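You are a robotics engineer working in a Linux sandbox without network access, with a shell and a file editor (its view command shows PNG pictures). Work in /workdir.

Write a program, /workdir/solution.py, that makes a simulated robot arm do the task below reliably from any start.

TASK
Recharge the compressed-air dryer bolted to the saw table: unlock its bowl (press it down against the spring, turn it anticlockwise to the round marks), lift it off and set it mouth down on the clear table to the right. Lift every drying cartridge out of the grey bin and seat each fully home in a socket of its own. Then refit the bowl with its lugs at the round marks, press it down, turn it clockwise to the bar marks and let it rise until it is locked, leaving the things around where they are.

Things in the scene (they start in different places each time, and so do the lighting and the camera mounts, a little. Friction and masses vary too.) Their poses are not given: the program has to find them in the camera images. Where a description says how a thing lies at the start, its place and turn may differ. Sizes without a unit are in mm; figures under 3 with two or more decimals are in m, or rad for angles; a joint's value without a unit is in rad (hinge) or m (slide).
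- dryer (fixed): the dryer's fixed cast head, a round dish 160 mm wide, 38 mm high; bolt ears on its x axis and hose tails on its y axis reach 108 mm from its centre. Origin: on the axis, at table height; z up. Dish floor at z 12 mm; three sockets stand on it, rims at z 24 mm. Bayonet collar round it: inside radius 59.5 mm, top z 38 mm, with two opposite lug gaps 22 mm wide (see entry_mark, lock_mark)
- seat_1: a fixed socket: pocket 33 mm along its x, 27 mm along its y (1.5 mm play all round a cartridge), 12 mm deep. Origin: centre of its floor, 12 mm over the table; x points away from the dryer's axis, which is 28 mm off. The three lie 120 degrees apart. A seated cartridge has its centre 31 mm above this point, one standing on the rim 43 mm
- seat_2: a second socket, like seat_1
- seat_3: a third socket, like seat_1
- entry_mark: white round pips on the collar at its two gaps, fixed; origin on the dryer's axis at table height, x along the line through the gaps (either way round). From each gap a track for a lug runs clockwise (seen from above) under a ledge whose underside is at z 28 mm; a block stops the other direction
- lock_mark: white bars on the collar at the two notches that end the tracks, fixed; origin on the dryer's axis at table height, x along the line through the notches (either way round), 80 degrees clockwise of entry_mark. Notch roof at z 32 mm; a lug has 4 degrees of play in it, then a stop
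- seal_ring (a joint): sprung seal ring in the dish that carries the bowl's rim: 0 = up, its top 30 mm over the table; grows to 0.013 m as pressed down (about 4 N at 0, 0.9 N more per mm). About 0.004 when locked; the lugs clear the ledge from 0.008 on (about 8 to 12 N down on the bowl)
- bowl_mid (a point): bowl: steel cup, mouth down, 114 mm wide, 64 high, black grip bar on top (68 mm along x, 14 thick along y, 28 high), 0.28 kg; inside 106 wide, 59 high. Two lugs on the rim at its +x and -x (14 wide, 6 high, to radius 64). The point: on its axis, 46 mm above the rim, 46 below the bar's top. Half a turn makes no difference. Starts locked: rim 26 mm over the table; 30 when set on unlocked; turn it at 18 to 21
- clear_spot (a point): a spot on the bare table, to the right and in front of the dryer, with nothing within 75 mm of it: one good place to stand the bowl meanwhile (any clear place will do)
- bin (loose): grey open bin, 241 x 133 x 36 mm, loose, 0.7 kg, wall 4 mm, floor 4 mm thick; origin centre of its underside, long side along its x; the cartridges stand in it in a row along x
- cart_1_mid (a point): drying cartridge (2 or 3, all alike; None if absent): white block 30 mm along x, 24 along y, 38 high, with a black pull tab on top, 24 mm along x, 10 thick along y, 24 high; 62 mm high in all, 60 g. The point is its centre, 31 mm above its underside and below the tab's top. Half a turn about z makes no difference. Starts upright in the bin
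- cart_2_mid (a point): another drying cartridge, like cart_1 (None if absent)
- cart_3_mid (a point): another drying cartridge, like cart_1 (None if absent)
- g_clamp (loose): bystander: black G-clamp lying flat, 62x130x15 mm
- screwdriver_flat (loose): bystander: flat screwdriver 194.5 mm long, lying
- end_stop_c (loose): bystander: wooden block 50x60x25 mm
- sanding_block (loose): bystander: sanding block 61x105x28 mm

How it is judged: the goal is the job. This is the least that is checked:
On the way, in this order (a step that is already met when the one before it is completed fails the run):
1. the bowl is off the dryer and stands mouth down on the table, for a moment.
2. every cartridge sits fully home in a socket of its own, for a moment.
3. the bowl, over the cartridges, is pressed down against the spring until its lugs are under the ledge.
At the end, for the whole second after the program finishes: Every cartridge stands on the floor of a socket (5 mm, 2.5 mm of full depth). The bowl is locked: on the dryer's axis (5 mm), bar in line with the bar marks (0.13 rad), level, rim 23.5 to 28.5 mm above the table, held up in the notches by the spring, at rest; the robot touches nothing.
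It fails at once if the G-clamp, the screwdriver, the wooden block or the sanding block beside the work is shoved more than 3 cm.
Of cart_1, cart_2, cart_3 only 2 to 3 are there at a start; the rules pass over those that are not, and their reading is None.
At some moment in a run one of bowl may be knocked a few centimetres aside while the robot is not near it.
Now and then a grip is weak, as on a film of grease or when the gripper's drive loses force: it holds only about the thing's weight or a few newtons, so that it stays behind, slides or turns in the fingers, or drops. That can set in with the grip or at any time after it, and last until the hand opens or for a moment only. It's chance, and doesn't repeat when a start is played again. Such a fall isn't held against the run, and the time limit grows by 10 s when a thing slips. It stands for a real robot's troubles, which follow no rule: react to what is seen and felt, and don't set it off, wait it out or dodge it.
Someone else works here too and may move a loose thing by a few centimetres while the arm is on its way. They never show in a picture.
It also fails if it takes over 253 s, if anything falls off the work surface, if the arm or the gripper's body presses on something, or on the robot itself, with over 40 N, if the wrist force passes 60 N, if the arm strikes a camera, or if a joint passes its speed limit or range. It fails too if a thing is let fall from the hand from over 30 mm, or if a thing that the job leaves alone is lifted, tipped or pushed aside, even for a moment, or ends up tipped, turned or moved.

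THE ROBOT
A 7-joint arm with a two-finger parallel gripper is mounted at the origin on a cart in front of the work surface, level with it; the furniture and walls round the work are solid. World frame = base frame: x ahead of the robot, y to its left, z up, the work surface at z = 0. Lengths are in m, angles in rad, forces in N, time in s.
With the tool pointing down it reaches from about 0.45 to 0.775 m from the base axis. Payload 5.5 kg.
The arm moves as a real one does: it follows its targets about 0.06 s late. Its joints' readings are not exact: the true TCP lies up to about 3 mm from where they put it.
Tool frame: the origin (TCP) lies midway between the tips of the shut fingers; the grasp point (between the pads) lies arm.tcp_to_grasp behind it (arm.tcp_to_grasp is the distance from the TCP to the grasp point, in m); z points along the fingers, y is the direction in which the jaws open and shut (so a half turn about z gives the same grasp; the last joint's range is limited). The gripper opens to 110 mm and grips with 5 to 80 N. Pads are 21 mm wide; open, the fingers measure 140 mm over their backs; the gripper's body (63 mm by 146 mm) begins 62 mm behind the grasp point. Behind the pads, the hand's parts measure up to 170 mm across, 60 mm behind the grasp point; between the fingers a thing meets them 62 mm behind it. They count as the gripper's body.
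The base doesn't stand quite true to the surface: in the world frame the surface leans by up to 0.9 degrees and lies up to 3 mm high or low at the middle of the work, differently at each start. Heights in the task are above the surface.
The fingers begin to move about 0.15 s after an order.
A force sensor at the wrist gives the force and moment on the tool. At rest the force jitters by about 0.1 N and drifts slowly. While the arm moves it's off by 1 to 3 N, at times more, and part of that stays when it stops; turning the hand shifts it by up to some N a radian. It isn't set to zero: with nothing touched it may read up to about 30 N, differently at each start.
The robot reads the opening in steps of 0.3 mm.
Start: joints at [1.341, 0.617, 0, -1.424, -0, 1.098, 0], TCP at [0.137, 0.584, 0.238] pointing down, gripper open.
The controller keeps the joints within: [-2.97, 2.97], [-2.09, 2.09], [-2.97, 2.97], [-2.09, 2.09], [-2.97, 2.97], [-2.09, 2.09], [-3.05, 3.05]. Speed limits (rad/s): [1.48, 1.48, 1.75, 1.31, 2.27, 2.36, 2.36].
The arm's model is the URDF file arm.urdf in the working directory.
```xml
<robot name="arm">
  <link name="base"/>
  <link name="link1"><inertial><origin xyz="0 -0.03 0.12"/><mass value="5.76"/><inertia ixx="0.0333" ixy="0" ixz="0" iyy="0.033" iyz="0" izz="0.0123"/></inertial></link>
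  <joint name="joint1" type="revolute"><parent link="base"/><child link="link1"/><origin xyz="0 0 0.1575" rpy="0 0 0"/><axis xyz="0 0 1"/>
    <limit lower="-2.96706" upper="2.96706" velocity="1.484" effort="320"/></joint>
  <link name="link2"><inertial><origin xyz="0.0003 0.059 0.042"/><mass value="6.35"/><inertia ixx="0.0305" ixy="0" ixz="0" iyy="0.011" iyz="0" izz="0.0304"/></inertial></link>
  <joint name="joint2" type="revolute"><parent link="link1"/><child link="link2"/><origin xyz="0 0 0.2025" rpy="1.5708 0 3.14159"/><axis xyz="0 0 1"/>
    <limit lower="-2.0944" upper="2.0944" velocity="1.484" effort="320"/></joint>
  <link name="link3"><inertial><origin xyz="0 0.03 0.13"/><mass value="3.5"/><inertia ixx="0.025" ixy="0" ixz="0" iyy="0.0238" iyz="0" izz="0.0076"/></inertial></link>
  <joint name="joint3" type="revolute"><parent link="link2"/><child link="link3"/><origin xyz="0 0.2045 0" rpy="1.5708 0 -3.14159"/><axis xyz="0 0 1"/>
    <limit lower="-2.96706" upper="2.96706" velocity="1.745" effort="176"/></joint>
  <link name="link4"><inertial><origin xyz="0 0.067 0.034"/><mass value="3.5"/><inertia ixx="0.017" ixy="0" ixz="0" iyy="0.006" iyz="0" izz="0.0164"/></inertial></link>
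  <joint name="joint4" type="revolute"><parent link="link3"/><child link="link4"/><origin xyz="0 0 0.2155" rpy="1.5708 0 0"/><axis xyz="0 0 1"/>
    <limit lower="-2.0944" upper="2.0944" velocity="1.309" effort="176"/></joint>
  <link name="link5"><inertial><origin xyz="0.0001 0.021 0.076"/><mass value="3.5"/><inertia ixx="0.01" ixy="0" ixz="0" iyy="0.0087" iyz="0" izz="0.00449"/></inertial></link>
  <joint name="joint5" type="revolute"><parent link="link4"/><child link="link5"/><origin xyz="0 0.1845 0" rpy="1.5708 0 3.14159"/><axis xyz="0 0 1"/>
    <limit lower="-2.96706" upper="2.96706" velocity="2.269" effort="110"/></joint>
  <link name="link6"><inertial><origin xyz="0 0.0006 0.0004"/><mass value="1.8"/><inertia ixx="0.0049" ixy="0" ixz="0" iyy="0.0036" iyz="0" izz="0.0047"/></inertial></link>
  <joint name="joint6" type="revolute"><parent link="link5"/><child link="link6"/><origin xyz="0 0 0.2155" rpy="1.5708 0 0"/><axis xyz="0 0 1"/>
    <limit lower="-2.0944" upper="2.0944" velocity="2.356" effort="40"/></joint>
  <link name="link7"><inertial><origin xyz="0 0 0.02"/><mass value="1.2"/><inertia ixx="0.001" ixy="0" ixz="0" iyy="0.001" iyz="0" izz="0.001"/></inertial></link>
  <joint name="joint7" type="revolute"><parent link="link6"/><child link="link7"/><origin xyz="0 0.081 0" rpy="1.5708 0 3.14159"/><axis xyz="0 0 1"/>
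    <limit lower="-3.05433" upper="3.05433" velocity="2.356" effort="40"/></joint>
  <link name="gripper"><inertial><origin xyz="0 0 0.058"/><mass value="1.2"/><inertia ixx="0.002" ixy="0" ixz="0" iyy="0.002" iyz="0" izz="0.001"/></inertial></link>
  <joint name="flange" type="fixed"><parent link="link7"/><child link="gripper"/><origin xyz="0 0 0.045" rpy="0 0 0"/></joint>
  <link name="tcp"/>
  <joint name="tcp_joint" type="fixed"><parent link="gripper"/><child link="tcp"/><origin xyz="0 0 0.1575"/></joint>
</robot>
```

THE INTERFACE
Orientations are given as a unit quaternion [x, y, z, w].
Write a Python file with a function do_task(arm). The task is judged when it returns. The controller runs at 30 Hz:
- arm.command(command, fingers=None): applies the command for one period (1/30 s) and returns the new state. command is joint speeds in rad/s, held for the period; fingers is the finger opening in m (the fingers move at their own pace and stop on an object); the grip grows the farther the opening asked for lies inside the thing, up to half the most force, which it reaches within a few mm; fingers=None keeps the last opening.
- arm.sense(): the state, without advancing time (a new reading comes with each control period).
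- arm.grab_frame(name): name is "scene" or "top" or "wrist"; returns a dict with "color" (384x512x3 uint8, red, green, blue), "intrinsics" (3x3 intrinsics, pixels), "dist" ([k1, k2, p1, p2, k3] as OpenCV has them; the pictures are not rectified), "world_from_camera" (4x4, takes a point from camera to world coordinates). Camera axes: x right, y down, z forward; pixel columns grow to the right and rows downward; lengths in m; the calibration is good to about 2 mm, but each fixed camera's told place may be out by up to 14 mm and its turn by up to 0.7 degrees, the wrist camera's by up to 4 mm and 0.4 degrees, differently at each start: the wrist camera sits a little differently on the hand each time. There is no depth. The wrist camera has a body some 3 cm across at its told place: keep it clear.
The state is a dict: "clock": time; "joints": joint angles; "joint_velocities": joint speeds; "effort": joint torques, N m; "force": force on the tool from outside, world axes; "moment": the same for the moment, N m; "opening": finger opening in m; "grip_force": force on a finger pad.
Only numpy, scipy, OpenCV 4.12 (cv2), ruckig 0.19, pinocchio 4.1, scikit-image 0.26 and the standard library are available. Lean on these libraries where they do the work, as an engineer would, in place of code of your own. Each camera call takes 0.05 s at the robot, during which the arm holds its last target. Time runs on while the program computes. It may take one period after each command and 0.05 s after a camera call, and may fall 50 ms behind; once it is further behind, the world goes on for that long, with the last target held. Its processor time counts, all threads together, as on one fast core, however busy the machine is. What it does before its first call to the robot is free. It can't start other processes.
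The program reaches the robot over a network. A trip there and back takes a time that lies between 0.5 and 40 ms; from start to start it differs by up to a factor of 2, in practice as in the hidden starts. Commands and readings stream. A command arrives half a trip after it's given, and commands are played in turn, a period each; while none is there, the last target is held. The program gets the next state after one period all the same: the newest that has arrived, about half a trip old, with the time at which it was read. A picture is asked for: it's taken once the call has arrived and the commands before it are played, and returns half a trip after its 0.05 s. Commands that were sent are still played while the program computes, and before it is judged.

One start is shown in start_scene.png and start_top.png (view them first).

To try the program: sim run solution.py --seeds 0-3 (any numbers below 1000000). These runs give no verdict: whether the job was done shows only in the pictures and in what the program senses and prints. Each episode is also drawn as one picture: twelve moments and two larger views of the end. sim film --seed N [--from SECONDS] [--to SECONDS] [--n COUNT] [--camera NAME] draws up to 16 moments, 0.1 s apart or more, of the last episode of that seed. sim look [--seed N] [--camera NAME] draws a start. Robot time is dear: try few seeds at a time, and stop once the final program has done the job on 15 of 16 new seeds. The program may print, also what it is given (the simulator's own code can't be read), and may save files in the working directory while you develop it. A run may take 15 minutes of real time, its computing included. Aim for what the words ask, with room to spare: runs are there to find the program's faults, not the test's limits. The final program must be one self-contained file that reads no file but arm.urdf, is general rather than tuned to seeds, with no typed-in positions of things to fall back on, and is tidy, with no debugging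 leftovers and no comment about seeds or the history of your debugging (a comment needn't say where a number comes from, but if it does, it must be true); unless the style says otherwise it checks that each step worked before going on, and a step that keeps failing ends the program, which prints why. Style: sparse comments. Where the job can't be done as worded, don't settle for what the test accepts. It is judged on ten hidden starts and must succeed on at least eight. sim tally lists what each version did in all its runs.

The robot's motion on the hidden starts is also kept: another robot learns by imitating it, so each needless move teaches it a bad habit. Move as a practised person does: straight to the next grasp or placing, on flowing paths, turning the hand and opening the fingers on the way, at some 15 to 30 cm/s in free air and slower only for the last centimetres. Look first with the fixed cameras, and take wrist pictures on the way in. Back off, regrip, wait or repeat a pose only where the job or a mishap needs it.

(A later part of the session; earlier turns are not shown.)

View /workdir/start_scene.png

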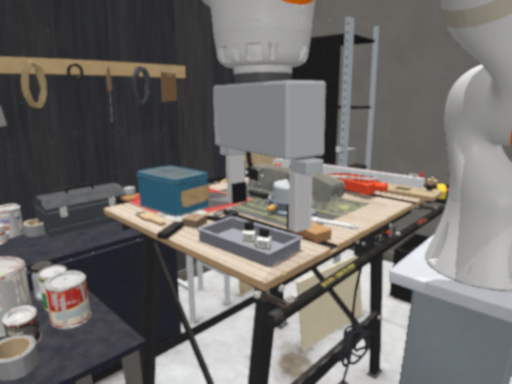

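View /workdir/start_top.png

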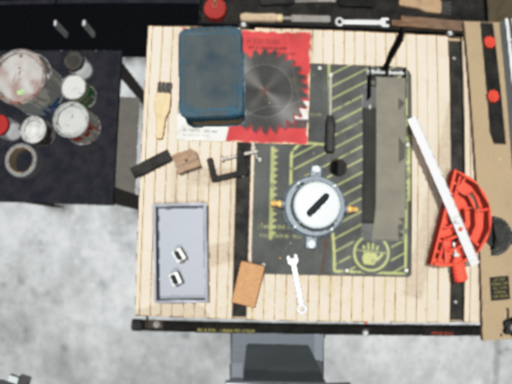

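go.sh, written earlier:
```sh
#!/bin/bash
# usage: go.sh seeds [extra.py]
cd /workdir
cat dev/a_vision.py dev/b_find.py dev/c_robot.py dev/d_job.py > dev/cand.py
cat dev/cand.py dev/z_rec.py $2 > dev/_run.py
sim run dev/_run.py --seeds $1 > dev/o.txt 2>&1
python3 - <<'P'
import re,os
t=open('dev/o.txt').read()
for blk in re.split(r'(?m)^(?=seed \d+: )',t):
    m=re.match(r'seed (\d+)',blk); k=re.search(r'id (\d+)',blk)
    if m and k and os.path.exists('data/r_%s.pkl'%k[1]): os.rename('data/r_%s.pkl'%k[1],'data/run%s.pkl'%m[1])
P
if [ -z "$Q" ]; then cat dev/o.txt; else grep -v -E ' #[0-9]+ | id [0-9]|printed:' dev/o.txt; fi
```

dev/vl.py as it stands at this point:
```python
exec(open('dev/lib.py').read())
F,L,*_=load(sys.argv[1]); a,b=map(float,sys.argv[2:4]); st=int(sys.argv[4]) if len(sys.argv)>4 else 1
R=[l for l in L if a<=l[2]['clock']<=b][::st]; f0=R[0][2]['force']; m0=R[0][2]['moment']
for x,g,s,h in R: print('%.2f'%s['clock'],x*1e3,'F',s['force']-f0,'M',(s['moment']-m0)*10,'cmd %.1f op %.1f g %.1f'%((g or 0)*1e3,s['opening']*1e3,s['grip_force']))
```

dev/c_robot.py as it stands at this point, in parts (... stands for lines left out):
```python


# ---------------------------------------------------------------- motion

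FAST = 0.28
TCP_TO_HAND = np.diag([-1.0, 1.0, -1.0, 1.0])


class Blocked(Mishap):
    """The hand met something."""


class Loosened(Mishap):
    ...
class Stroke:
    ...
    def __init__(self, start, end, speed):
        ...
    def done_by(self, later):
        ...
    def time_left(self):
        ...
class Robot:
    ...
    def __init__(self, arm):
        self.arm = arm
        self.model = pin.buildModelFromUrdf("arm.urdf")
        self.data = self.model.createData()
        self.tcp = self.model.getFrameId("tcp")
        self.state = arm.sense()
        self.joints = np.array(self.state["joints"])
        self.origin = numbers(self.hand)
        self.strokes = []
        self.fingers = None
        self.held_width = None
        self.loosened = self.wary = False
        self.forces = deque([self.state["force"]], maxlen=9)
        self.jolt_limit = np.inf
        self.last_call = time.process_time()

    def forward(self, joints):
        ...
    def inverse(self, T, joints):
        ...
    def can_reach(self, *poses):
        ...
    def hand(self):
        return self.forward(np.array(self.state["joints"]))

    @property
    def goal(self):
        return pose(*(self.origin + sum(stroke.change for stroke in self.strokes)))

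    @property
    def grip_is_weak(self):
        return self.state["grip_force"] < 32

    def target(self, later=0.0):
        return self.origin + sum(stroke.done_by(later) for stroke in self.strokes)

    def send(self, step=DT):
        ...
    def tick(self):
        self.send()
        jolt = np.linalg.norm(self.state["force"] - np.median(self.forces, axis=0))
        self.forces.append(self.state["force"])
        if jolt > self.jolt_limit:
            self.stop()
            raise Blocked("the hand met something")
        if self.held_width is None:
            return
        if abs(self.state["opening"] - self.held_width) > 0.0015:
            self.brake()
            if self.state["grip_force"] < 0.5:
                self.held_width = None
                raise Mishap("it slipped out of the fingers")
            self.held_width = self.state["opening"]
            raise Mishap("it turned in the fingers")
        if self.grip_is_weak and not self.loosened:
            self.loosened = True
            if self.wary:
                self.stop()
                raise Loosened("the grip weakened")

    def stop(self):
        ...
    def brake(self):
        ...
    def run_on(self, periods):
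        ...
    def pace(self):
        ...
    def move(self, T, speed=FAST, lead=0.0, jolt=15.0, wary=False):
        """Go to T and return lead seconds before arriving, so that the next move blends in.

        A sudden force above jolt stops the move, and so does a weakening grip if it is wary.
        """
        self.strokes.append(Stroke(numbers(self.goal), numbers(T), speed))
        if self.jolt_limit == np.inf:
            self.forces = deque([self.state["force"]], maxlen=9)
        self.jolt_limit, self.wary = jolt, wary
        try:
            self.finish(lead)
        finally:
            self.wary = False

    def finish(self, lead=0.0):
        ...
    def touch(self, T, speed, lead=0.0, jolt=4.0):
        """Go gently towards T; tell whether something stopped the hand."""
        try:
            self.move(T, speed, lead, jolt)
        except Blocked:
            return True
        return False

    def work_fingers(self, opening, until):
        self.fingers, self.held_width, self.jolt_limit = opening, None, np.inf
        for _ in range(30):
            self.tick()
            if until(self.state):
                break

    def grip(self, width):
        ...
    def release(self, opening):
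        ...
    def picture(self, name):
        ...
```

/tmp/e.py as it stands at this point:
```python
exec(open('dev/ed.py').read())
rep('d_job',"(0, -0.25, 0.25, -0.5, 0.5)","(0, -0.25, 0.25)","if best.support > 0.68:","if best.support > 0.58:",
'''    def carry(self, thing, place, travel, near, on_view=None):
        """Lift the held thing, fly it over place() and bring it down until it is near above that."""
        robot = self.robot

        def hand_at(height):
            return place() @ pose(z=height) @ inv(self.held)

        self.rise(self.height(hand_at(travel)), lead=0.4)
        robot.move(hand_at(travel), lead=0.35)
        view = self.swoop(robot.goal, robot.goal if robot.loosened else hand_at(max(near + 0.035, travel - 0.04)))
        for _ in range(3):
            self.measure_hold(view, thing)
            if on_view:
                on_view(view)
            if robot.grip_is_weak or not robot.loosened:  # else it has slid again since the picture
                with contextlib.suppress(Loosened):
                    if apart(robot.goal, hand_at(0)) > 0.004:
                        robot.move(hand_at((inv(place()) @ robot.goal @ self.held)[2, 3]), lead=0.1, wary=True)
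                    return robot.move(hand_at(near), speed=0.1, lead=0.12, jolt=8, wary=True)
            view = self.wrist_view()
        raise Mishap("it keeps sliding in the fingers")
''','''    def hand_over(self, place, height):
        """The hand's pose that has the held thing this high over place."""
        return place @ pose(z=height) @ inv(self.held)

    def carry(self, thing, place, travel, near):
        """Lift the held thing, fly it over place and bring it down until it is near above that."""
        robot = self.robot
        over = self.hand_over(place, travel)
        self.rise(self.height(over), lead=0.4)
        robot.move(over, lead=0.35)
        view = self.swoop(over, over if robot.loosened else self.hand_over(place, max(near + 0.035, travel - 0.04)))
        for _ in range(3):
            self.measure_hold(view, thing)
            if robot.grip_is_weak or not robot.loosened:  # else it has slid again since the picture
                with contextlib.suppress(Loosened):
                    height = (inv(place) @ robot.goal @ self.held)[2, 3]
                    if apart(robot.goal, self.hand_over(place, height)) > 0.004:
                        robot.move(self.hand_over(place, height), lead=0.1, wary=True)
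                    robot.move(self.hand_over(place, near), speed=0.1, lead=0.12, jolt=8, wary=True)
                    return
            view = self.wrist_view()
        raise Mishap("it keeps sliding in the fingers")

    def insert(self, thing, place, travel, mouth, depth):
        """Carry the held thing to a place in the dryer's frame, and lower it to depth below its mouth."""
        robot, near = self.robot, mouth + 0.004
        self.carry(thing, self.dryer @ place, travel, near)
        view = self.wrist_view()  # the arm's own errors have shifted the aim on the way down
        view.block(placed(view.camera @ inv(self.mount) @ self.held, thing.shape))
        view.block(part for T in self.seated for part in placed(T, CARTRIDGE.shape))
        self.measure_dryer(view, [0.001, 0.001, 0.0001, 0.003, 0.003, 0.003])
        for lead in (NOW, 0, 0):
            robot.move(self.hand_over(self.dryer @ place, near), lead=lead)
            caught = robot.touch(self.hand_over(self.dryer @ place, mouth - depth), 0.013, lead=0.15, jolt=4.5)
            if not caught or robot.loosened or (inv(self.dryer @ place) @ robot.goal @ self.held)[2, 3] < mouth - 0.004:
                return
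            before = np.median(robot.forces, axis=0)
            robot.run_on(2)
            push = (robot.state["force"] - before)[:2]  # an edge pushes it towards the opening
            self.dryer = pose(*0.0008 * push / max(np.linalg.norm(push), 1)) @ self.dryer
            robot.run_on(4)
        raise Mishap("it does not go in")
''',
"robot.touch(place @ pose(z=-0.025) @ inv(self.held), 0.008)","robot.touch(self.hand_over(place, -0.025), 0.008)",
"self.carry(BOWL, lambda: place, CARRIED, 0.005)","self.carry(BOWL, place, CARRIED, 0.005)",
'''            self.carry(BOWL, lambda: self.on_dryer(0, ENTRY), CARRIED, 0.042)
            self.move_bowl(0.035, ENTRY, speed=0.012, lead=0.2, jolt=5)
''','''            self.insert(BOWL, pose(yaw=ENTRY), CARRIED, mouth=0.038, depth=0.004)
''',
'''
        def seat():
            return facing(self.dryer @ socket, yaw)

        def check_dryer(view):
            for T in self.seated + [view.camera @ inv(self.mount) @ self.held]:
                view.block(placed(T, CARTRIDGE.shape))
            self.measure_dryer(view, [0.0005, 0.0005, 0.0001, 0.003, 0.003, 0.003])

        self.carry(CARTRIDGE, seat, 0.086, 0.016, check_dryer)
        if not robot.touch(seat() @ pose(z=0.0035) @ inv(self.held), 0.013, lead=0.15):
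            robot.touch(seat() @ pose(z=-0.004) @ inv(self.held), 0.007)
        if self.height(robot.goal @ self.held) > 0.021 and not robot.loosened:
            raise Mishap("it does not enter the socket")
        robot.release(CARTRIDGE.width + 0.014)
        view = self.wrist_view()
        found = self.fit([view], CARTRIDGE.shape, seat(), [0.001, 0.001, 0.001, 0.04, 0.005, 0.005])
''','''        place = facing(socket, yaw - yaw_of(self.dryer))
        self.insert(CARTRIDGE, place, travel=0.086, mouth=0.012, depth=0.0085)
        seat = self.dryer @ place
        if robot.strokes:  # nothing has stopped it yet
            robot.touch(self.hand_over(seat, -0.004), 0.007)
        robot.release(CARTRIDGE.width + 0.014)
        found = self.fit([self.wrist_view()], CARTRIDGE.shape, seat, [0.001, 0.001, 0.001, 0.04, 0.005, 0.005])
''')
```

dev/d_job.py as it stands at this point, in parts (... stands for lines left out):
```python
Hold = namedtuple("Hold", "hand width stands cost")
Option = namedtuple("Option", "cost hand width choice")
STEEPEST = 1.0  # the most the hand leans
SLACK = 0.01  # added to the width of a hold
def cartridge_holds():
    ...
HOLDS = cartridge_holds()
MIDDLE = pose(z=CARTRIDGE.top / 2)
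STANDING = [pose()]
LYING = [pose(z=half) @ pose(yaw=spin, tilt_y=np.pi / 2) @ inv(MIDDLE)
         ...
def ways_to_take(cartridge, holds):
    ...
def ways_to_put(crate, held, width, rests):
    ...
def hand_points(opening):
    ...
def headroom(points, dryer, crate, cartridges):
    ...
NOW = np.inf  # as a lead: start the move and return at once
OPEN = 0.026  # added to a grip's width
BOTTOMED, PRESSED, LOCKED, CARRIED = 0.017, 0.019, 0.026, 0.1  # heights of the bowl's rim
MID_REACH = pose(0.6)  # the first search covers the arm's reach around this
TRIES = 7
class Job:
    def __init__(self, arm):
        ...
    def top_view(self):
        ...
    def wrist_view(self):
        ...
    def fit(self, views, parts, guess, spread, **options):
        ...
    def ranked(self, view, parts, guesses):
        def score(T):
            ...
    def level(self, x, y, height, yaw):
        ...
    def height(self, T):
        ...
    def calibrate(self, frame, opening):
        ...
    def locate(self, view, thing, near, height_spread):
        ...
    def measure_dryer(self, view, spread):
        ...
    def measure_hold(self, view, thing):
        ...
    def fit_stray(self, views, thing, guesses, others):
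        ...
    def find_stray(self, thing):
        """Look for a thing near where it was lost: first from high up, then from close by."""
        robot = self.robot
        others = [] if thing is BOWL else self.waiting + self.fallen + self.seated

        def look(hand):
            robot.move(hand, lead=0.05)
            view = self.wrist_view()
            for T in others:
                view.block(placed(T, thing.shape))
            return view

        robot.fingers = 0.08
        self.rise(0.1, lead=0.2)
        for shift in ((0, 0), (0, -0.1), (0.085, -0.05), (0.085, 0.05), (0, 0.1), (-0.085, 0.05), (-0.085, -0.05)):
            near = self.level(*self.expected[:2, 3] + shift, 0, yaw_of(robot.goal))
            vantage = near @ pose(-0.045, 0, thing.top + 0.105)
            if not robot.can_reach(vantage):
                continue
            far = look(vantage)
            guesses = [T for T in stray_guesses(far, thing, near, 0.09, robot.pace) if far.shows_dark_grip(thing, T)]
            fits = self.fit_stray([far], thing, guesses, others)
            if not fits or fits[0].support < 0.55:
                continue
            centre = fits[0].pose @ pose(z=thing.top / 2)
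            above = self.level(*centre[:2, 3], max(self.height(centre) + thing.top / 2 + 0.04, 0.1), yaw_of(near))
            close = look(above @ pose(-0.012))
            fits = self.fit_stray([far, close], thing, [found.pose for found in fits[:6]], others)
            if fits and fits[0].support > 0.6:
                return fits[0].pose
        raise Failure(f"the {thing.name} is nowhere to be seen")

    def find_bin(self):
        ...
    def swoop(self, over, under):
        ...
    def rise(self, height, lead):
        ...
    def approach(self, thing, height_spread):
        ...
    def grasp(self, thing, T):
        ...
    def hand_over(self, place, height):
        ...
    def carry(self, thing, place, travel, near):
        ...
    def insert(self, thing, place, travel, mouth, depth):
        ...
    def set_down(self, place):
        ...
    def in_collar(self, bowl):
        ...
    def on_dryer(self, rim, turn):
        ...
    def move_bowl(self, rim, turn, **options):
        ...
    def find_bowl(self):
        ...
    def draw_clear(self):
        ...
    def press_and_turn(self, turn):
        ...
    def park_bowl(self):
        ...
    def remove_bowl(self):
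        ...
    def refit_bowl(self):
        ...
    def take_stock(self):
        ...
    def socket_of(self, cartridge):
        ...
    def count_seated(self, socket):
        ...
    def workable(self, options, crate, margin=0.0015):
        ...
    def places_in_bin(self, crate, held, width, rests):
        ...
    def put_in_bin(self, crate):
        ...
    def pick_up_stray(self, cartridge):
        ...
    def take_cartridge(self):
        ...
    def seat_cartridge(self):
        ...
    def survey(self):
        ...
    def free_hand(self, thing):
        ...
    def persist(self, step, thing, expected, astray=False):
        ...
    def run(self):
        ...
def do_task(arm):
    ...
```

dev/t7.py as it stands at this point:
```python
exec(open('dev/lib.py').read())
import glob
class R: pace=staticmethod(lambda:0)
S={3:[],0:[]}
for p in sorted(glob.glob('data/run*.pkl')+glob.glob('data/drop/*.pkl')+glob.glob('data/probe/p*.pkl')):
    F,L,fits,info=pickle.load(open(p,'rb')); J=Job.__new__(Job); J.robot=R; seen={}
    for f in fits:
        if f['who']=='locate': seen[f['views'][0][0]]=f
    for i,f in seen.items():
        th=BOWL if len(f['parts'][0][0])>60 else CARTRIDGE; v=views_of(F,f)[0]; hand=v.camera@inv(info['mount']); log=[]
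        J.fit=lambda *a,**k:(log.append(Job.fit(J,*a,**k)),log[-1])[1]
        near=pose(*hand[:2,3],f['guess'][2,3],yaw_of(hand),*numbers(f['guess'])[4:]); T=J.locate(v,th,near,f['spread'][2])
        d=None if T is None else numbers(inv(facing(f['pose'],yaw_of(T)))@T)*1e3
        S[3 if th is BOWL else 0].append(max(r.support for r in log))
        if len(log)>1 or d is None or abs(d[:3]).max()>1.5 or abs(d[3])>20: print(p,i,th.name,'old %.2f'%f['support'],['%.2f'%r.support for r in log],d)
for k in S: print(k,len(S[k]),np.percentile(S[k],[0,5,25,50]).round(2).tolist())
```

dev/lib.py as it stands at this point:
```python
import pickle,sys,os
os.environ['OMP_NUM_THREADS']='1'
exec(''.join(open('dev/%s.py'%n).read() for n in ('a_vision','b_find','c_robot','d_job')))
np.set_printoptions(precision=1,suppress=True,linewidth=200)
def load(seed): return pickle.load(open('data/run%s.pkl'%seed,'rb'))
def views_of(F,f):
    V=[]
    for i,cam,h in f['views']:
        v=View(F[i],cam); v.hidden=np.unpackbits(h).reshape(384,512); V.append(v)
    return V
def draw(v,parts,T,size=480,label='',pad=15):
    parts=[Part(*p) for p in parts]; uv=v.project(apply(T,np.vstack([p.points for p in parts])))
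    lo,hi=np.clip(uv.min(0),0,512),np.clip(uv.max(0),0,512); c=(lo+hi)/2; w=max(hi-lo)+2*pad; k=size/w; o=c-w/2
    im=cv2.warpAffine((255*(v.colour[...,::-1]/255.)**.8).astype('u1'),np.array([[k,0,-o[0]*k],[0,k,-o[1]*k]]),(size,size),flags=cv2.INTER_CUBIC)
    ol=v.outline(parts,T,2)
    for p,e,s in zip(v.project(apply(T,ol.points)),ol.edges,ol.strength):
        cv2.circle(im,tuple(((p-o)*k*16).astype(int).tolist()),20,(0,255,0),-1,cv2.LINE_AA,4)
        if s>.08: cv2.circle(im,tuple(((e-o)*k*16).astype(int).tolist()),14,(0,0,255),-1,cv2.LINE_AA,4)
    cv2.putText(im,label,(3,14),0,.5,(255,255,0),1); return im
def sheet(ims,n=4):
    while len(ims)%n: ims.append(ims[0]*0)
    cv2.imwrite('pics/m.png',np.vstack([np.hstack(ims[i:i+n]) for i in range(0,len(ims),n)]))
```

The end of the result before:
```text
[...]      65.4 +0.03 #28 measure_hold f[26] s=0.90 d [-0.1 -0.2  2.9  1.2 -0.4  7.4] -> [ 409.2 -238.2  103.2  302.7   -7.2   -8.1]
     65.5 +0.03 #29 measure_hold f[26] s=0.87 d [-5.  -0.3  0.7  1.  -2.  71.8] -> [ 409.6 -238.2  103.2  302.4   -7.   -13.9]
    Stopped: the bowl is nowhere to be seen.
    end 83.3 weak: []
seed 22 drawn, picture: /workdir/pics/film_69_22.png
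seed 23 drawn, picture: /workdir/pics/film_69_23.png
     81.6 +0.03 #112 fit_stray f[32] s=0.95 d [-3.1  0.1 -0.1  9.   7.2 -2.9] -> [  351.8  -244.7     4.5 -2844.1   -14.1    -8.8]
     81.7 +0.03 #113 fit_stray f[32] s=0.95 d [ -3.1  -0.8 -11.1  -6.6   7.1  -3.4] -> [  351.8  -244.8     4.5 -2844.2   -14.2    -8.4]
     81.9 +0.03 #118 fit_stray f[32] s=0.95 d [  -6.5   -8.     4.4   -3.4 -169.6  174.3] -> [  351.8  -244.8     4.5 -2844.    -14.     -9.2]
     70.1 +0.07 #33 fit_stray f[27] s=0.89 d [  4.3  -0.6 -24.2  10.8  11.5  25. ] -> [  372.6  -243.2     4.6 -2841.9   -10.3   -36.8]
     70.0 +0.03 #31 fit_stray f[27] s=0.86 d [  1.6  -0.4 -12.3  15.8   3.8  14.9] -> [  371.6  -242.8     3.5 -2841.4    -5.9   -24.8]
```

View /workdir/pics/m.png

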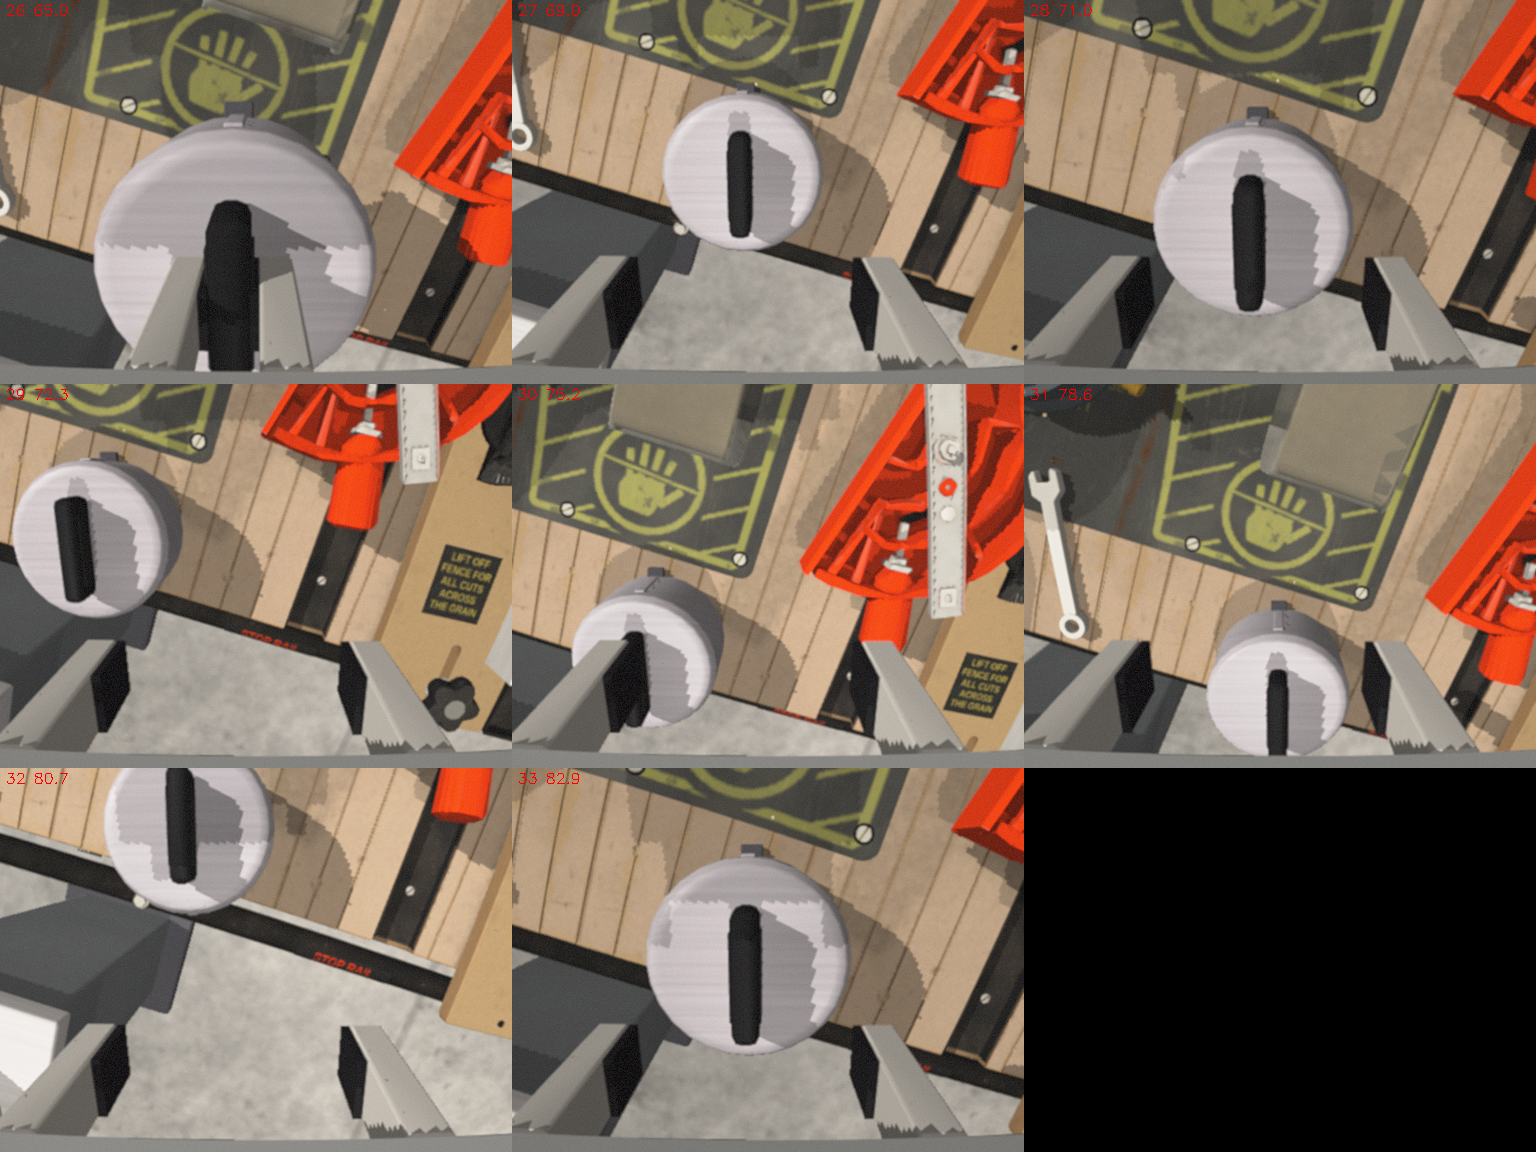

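```bash
cd /workdir; cp data/run23.pkl data/drop/23a.pkl; sed -n '/^seed 23/,$p' dev/o.txt | grep -E 'f\[[0-9]+, ' | cut -c1-170; python3 - <<'E'
exec(open('dev/lib.py').read())
F,L,fits,info=load(23); f=fits[-1]; V=views_of(F,f); print(numbers(info['dryer'])*1e3,numbers(fits[2]['pose'])*1e3,V[1].shows_dark_grip(BOWL,f['pose']), apply(inv(info['dryer'])@f['pose'],DOME.points)[:,2].min())
for v in V: r=fit([v],BOWL.shape,f['pose'],np.array([.005,.005,.005,.1,.02,.02]),lambda:0); print(r.support,numbers(r.pose)*1e3)
E
```

```text
     71.1 +0.03 #40 fit_stray f[27, 28] s=0.50 d [ 0.6 -0.3 -0.5  1.2 -3.8 -7.9] -> [  371.9  -243.1     4.  -2840.8    -9.    -28.1]
     71.1 +0.07 #41 fit_stray f[27, 28] s=0.44 d [  0.7  -1.   -1.7  -0.8 -11.2  -8.3] -> [  370.7  -242.      1.8 -2842.2     2.3   -13.6]
     71.2 +0.07 #42 fit_stray f[27, 28] s=0.47 d [  1.1  -0.8  -1.5   0.5  -9.3 -17.7] -> [  368.3  -241.4    -0.7 -2839.8     5.8    24.9]
     71.3 +0.03 #43 fit_stray f[27, 28] s=0.45 d [-0.5  0.5 -0.8 -0.1  5.4  7.4] -> [ 368.4 -241.5   -0.6  302.4    4.8   23.2]
     71.3 +0.03 #44 fit_stray f[27, 28] s=0.45 d [-1.2  0.9 -1.7  0.4 10.  19.1] -> [ 368.4 -241.4   -0.7  301.2    5.6   23.1]
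     71.3 +0.07 #45 fit_stray f[27, 28] s=0.46 d [ 0.6 -0.6 -1.  -0.8 -7.2 -9. ] -> [  368.3  -241.4    -0.7 -2839.6     5.7    25.2]
     82.9 +0.03 #122 fit_stray f[32, 33] s=0.59 d [-1.2 -1.2 -0.9  1.6 -0.1 10.7] -> [  352.6  -243.3     3.6 -2842.5   -10.9   -19. ]
     83.0 +0.07 #123 fit_stray f[32, 33] s=0.58 d [-1.2 -1.2 -0.9  1.6 -0.1 11.2] -> [  352.6  -243.3     3.6 -2842.5   -10.8   -19.1]
     83.0 +0.07 #124 fit_stray f[32, 33] s=0.58 d [-1.2 -1.2 -0.9  1.5  0.1 10.1] -> [  352.6  -243.3     3.6 -2842.4   -11.2   -18.8]
     83.1 +0.07 #125 fit_stray f[32, 33] s=0.52 d [  2.8   2.    6.4  -1.1  12.5 -45.6] -> [  349.8  -241.5    -0.3 -2844.7    10.5    10.9]
     83.2 +0.07 #126 fit_stray f[32, 33] s=0.35 d [ -3.8  -0.6  -0.5  42.  -18.6  44.6] -> [ 348.6 -232.9   12.6  326.6  130.4   37.6]
     83.2 +0.03 #127 fit_stray f[32, 33] s=0.55 d [  3.1  -1.    4.3  -5.4  -5.1 -83.8] -> [ 346.3 -241.7   -1.7  301.5   -4.7   89.1]
[ 587.3   23.9    3.1 -397.4   -6.4   -9.5] [ 584.    23.8    3.2 -393.5   -3.6  -10.4] True 0.04694220890304999
0.5286343612334802 [ 349.3 -241.5   -3.9  300.2    8.     8. ]
0.7566666666666667 [ 350.2 -242.     1.1  296.9   -0.6   18.6]
```

```bash
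cd /workdir; cat > /tmp/e.py <<'E'
exec(open('dev/ed.py').read())
rep('c_robot','''        self.forces = deque([self.state["force"]], maxlen=9)
        self.jolt_limit = np.inf
''','''        self.wrenches = deque([self.wrench], maxlen=9)
        self.jolt_limit = np.inf
''','''        jolt = np.linalg.norm(self.state["force"] - np.median(self.forces, axis=0))
        self.forces.append(self.state["force"])
''','''        jolt = np.linalg.norm((self.wrench - np.median(self.wrenches, axis=0))[:3])
        self.wrenches.append(self.wrench)
''','''            self.forces = deque([self.state["force"]], maxlen=9)
''','''            self.wrenches = deque([self.wrench], maxlen=9)
''','''    @property
    def grip_is_weak''','''    @property
    def wrench(self):
        return np.r_[self.state["force"], self.state["moment"]]

    @property
    def grip_is_weak''',
'''    def work_fingers(''','''    def way_off(self, below):
        """After a touch, this far below the fingertips: the level direction that leads off the obstacle.

        A rounded edge pushes that way. A flat one gives a moment that shows on which side it lies.
        """
        before = np.median(self.wrenches, axis=0)
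        self.run_on(5)
        force, moment = np.split(self.wrench - before, 2)
        moment = moment - np.cross([0, 0, -SENSOR_HEIGHT - below], force)
        push = force[:2] + np.array([moment[1], -moment[0]]) / 0.06
        return push / max(np.linalg.norm(push), 1)

    def work_fingers(''',"FAST = 0.28\n","FAST = 0.28\nSENSOR_HEIGHT = 0.18  # the force sensor above the fingertips\n")
rep('d_job','''            before = np.median(robot.forces, axis=0)
            robot.run_on(2)
            push = (robot.state["force"] - before)[:2]  # an edge pushes it towards the opening
            self.dryer = pose(*0.0008 * push / max(np.linalg.norm(push), 1)) @ self.dryer
            robot.run_on(4)
''','''            self.dryer = pose(*0.001 * robot.way_off(-self.held[2, 3])) @ self.dryer
''',"robot.move(self.hand_over(self.dryer @ place, near), lead=lead)\n","robot.move(self.hand_over(self.dryer @ place, near), lead=lead)\n",
'''            fits = self.fit_stray([far, close], thing, [found.pose for found in fits[:6]], others)
            if fits and fits[0].support > 0.6:
                return fits[0].pose
''','''            for rough in self.fit_stray([far, close], thing, [found.pose for found in fits[:6]], others)[:1]:
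                found = self.fit([close], thing.shape, rough.pose, [0.003, 0.003, 0.001, 0.03, 0.03, 0.03],
                                 frame=pose(*centre[:3, 3]))
                if found.support > 0.6:
                    return found.pose
''',
"        for shift in ((0, 0), (0, -0.1), (0.085, -0.05), (0.085, 0.05), (0, 0.1), (-0.085, 0.05), (-0.085, -0.05)):\n",
"        ring = [0.1 * np.array([np.sin(a), -np.cos(a)]) for a in np.arange(6) * np.pi / 3]\n        for shift in [(0, 0), *ring, (0, 0)]:\n")
E
python3 /tmp/e.py; cat > dev/t9.py <<'E'
exec(open('dev/lib.py').read())
import glob
for p in sorted(glob.glob('data/drop/*.pkl'))+['data/run%d.pkl'%s for s in (10,11,12)]:
    F,L,fits,info=pickle.load(open(p,'rb')); G={}
    for i,f in enumerate(fits):
        if f['who']=='fit_stray' and len(f['views'])==2: G.setdefault(f['views'][1][0],[]).append((f['support'],i))
    o=[]
    for k in list(G)[:7]:
        f=fits[max(G[k])[1]]; th=CARTRIDGE if len(f['parts'])>3 else BOWL; c=f['pose']@pose(z=th.top/2)
        r=fit(views_of(F,f)[1:],th.shape,f['pose'],np.array([0.003, 0.003, 0.001, 0.03, 0.03, 0.03]),lambda:0,frame=pose(*c[:3,3]))
        o.append('%.2f>%.2f h%.0f>%.0f'%(f['support'],r.support,(inv(info['dryer'])@c)[2,3]*1e3,(inv(info['dryer'])@r.pose@pose(z=th.top/2))[2,3]*1e3))
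    print(p,' | '.join(o))
E
python3 dev/t9.py; Q=1 dev/go.sh 22-23 dev/x_off.py
```

```text
data/drop/14d.pkl 0.78>0.75 h40>41 | 0.88>0.80 h44>43 | 0.91>0.94 h41>41 | 0.83>0.89 h19>21 | 0.87>0.89 h21>22 | 0.90>0.88 h21>21 | 0.86>0.94 h40>40
data/drop/15d.pkl 0.81>0.85 h32>31 | 0.83>0.91 h36>36 | 0.91>0.94 h15>14 | 0.89>0.90 h15>17 | 0.51>0.54 h18>20 | 0.93>0.93 h14>15 | 0.88>0.94 h14>15
data/drop/16d.pkl 0.86>0.84 h42>41
data/drop/17d.pkl 0.80>0.84 h36>35 | 0.87>0.90 h17>17
data/drop/19a.pkl 
data/drop/23a.pkl 0.50>0.17 h47>47 | 0.59>0.90 h47>47
data/drop/5a.pkl 
data/drop/6a.pkl 
data/drop/6b.pkl 0.84>0.92 h33>31
data/drop/6c.pkl 0.60>0.83 h16>16 | 0.85>0.87 h16>17
data/drop/7b.pkl 0.78>0.77 h16>16 | 0.84>0.89 h18>20 | 0.73>0.70 h19>19 | 0.72>0.70 h20>19 | 0.73>0.70 h20>19 | 0.72>0.65 h20>19 | 0.74>0.71 h20>19
data/drop/7c.pkl 0.73>0.72 h15>14 | 0.74>0.80 h16>15 | 0.84>0.89 h18>20 | 0.85>0.90 h18>20
data/drop/8b.pkl 0.81>0.83 h34>34
data/run10.pkl 0.91>0.93 h47>47 | 0.92>0.93 h76>76
data/run11.pkl 0.84>0.81 h47>47
data/run12.pkl 0.92>0.93 h46>47
seed 22: ran (78.29 s, 0.54 s of it while the program computed)
  peaks (forces smoothed over 0.04 s; joint_speed as a share of its limit): {'wrist_N': 23.98, 'joint_speed': 0.78}
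    INJECT offset [-1.4  1.6] yaw 0.15
    16.7 caught True off [-1.4  1.6] h 23.7
    18.3 caught False off [-1.5  1. ] h 15.5
    INJECT offset [ 1.7 -1.2] yaw -0.90
    25.3 caught True off [ 1.7 -1.2] h 23.2
    26.3 caught True off [ 2.4 -0.5] h 23.2
    27.4 caught True off [ 1.6 -1.2] h 23.2
    27.6 s, cartridge: it does not go in
    INJECT offset [2.  0.6] yaw -0.90
    38.9 caught True off [2.  0.6] h 22.8
    40.0 caught True off [2.1 0.7] h 22.8
    41.1 caught True off [3.1 0.4] h 22.9
    41.3 s, cartridge: it does not go in
    INJECT offset [1.3 1.7] yaw -0.90
    52.6 caught True off [1.3 1.7] h 22.8
    54.2 caught False off [1.  0.7] h 15.5
    INJECT offset [-2.1  0.4] yaw 1.19
    61.6 caught True off [-2.1  0.4] h 23.3
    62.7 caught True off [-2.1  1.4] h 23.4
    64.3 caught False off [-1.2  1.1] h 15.5
    INJECT offset [-1.2  1.7] yaw 0.85
    71.6 caught True off [-1.2  1.7] h 35.9
    72.8 caught False off [-0.5  1. ] h 34.0
    Done: 3 cartridges seated and the bowl locked.
    end 76.9 weak: []
seed 23: ran (42.18 s, 0.05 s of it while the program computed)
  peaks (forces smoothed over 0.04 s; joint_speed as a share of its limit): {'wrist_N': 21.11, 'joint_speed': 0.61}
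    INJECT offset [-1.3 -1.6] yaw 0.65
    16.7 caught True off [-1.3 -1.6] h 22.9
    18.3 caught False off [-0.3 -1.4] h 15.5
    INJECT offset [ 2.  -0.7] yaw -0.39
    25.3 caught True off [ 2.  -0.7] h 24.2
    26.9 caught False off [ 1.  -0.6] h 15.5
    INJECT offset [-2.1 -0.2] yaw 0.31
    34.3 caught True off [-2.1 -0.2] h 36.0
    35.5 caught True off [-1.4  0.5] h 36.0
    36.7 caught False off [-0.8 -0.2] h 34.0
    Done: 2 cartridges seated and the bowl locked.
    end 40.8 weak: []
seed 22 drawn, picture: /workdir/pics/film_71_22.png
seed 23 drawn, picture: /workdir/pics/film_71_23.png
2 run
```

```bash
cd /workdir; cat > dev/t10.py <<'E'
exec(open('dev/lib.py').read())
import re; np.set_printoptions(precision=2)
txt=open('dev/o.txt').read()
for s in (22,23):
    F,L,*_=load(s); blk=re.split(r'(?m)^(?=seed \d+: )',txt); blk=[b for b in blk if b.startswith('seed %d:'%s)][0]
    W=np.array([np.r_[l[2]['force'],l[2]['moment']] for l in L]); t=np.array([l[2]['clock'] for l in L]); z=np.array([l[0][2] for l in L])
    for m in re.finditer(r'([\d.]+) caught True off \[(.*?)\] h ([\d.]+)',blk):
        off=np.array(m[2].split(),float); i=np.argmin(abs(t-float(m[1]))); i=i-3+np.argmax(np.diff(z[i-4:i+4])); b=np.median(W[i-9:i],axis=0); bowl=float(m[3])>30
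        o=[]
        for a,c in ((0,1),(1,3),(3,6),(5,6)):
            w=W[i+a:i+c].mean(0)-b; M=w[3:]-np.cross([0,0,-.18-(.066 if bowl else .043)],w[:3]); o.append('F%s m%s'%(w[:3].round(1),(np.array([M[1],-M[0]])/.06).round(1)))
        print('B' if bowl else 'c','want',(-off).round(1),' '.join(o))
E
python3 dev/t10.py
```

```text
c want [ 1.4 -1.6] F[ 1.3 -1.2 -0.2] m[2.8 1.1] F[ 0.1 -2.3 -0.9] m[-1.  -0.1] F[ 0.2 -1.6  0. ] m[-0.   0.7] F[ 0.2 -1.6 -0.3] m[-0.3  1. ]
c want [-1.7  1.2] F[-3.7  1.4 19.3] m[0.1 1.4] F[-0.6 -0.2  5.2] m[1.4 0. ] F[0.4 0.3 1.7] m[1.  0.7] F[0.4 0.3 1.7] m[0.8 0.8]
c want [-2.4  0.5] F[-3.6  1.9 18.5] m[-0.2  3.7] F[-0.7 -0.   4.6] m[0.7 0.9] F[ 0.1 -0.1  1.5] m[-0.1 -0.8] F[-0.  -0.1  1.6] m[-0.8 -0.6]
c want [-1.6  1.2] F[-3.5  1.6 18.8] m[0.  2.5] F[-0.9 -0.2  4.6] m[0.  0.4] F[ 0.1 -0.   1.8] m[ 0.2 -0.5] F[0.2 0.  2.1] m[ 0.  -0.3]
c want [-2.  -0.6] F[-4.6 -0.7 22.3] m[ 0.5 -1.5] F[-1.5 -0.7 -1.2] m[0.8 1.8] F[-1.5 -1.1 -0.5] m[1.4 1.3] F[-1.4 -1.1 -0.5] m[1.6 1.1]
c want [-2.1 -0.7] F[-5.5 -1.2 24.7] m[-1.2 -3.3] F[-0.9 -0.1  7.1] m[ 0.2 -1.1] F[ 0.7 -0.4  4.2] m[ 0.4 -0.5] F[ 0.8 -0.3  4.2] m[ 0.7 -0.1]
c want [-3.1 -0.4] F[-5.9  1.6 28.1] m[-3.7 -2.5] F[-1.8  2.1  7.6] m[-1.2 -1.5] F[-0.8  1.9  4.4] m[-1.3 -1.2] F[-0.8  1.9  4.8] m[-1.4 -1.3]
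c want [-1.3 -1.7] F[-5.3 -0.8 23.5] m[-1.  -1.9] F[-1.1 -0.1  6.7] m[-0.7 -0.9] F[ 0.4 -0.5  4. ] m[-0.3 -0.7] F[ 0.4 -0.5  4.1] m[-0.6 -0.6]
c want [ 2.1 -0.4] F[-2.  -0.5 22.2] m[ 5.2 -0.1] F[-0.9  0.2  5.1] m[0.3 1.3] F[ 1.1 -0.1  0.2] m[-1.1  1.3] F[ 1.1 -0.1  0.2] m[-1.2  1.3]
c want [ 2.1 -1.4] F[-2.1 -1.2 26.7] m[ 7.7 -1.8] F[-1.2  0.1  9.1] m[ 3.6 -0.3] F[ 1.3 -0.1  3.9] m[ 1.7 -0. ] F[ 1.2 -0.2  4.1] m[ 1.3 -0.7]
B want [ 1.2 -1.7] F[ 0.6 -2.3 13.8] m[ 8.  -7.7] F[-0.5 -0.2  7. ] m[ 4.5 -4.6] F[-0.  -0.1  4.3] m[ 2.4 -2.1] F[-0.1 -0.1  4.2] m[ 2.2 -2. ]
c want [1.3 1.6] F[ 1.1  0.4 -0.2] m[-0.2 -1.8] F[ 1.7  1.1 -0.9] m[ 0.2 -0.1] F[ 1.   0.6 -0. ] m[ 0.6 -0.4] F[ 1.   0.6 -0.3] m[ 0.3 -0.3]
c want [-2.   0.7] F[1.7 0.7 1.4] m[ 6.3 -0.6] F[-1.3  0.5 -1.4] m[0. 0.] F[-1.4  0.5 -0.2] m[ 0.4 -0.4] F[-1.5  0.4 -0.3] m[ 0.1 -0.3]
B want [2.1 0.2] F[ 0.9  1.3 15.9] m[10.8  5.4] F[-0.8 -0.1 10.1] m[7.6 2. ] F[-0.6  0.3  6. ] m[4.4 2.6] F[-0.6  0.5  6. ] m[4.1 3.4]
B want [ 1.4 -0.5] F[ 0.4 -0.2  8.7] m[ 5.5 -1.4] F[-0.5  0.2  4.8] m[ 3.4 -0.9] F[-0.2  0.   2.9] m[ 1.7 -0.6] F[-0.2 -0.2  2.9] m[ 1.9 -1.7]
```

```bash
cd /workdir; cat > /tmp/e.py <<'E'
exec(open('dev/ed.py').read())
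rep('c_robot','''        push = force[:2] + np.array([moment[1], -moment[0]]) / 0.06
        return push / max(np.linalg.norm(push), 1)
''','''        push = np.array([moment[1], -moment[0]]) if np.linalg.norm(moment[:2]) > 0.12 else force[:2]
        return push / np.linalg.norm(push)
''')
E
python3 /tmp/e.py; Q=1 dev/go.sh 24-27; cat > dev/vp.py <<'E'
exec(open('dev/lib.py').read())
rows=[]
for s in sys.argv[1:]:
    F,L,*_=load(s); r=Robot.__new__(Robot); r.model=pin.buildModelFromUrdf('arm.urdf'); r.data=r.model.createData(); r.tcp=r.model.getFrameId('tcp')
    t=np.array([l[2]['clock'] for l in L]); P=np.array([numbers(r.forward(np.array(l[2]['joints']))) for l in L]); k=np.diff(t)>.01
    v=np.linalg.norm(np.diff(P[:,:3],axis=0),axis=1)[k]/np.diff(t)[k]; im=np.full((400,1900,3),255,'u1'); X=lambda t:t*40
    for y in (.1,.2,.3): cv2.line(im,(0,int(390-y*1000)),(1900,int(390-y*1000)),(220,220,220))
    for c,tt,y in (((0,0,0),t[1:][k],v*1000),((255,0,0),t,P[:,2]*1500),((0,160,0),t,200+P[:,3]*100),((0,0,255),t,np.array([l[2]['opening'] for l in L])*2000)): cv2.polylines(im,[np.c_[X(tt),390-y].astype('i4')],False,c)
    for f in F: cv2.circle(im,(int(X(float(f['tag']))),395),3,(255,0,255),-1)
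    cv2.putText(im,s,(5,20),0,.7,(0,0,0)); rows.append(im)
cv2.imwrite('pics/m.png',np.vstack(rows))
E
python3 dev/vp.py 24 25 26 27
```

View /workdir/pics/m.png

```text
seed 24: ran (48.17 s)
  peaks (forces smoothed over 0.04 s; joint_speed as a share of its limit): {'wrist_N': 18.4, 'joint_speed': 0.77}
    Done: 3 cartridges seated and the bowl locked.
    end 46.9 weak: ['30.5-36.1 med 9']
seed 25: ran (49.2 s)
  peaks (forces smoothed over 0.04 s; joint_speed as a share of its limit): {'wrist_N': 16.18, 'joint_speed': 0.73}
    38.2 s, bowl: it slipped out of the fingers
    Done: 3 cartridges seated and the bowl locked.
    end 47.9 weak: ['37.7-38.2 med 6']
seed 26: ran (48.15 s)
  peaks (forces smoothed over 0.04 s; joint_speed as a share of its limit): {'wrist_N': 13.37, 'joint_speed': 0.55}; upsets: ['bowl knocked at 15.1 s']
    Done: 3 cartridges seated and the bowl locked.
    end 46.8 weak: ['22.1-27.8 med 18']
seed 27: ran (47.61 s, 0.08 s of it while the program computed)
  peaks (forces smoothed over 0.04 s; joint_speed as a share of its limit): {'wrist_N': 20.5, 'joint_speed': 0.74}
    Done: 3 cartridges seated and the bowl locked.
    end 46.2 weak: ['33.7-35.2 med 20']
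seed 24 drawn, picture: /workdir/pics/film_75_24.png
seed 25 drawn, picture: /workdir/pics/film_75_25.png
seed 26 drawn, picture: /workdir/pics/film_75_26.png
seed 27 drawn, picture: /workdir/pics/film_75_27.png
4 run
```

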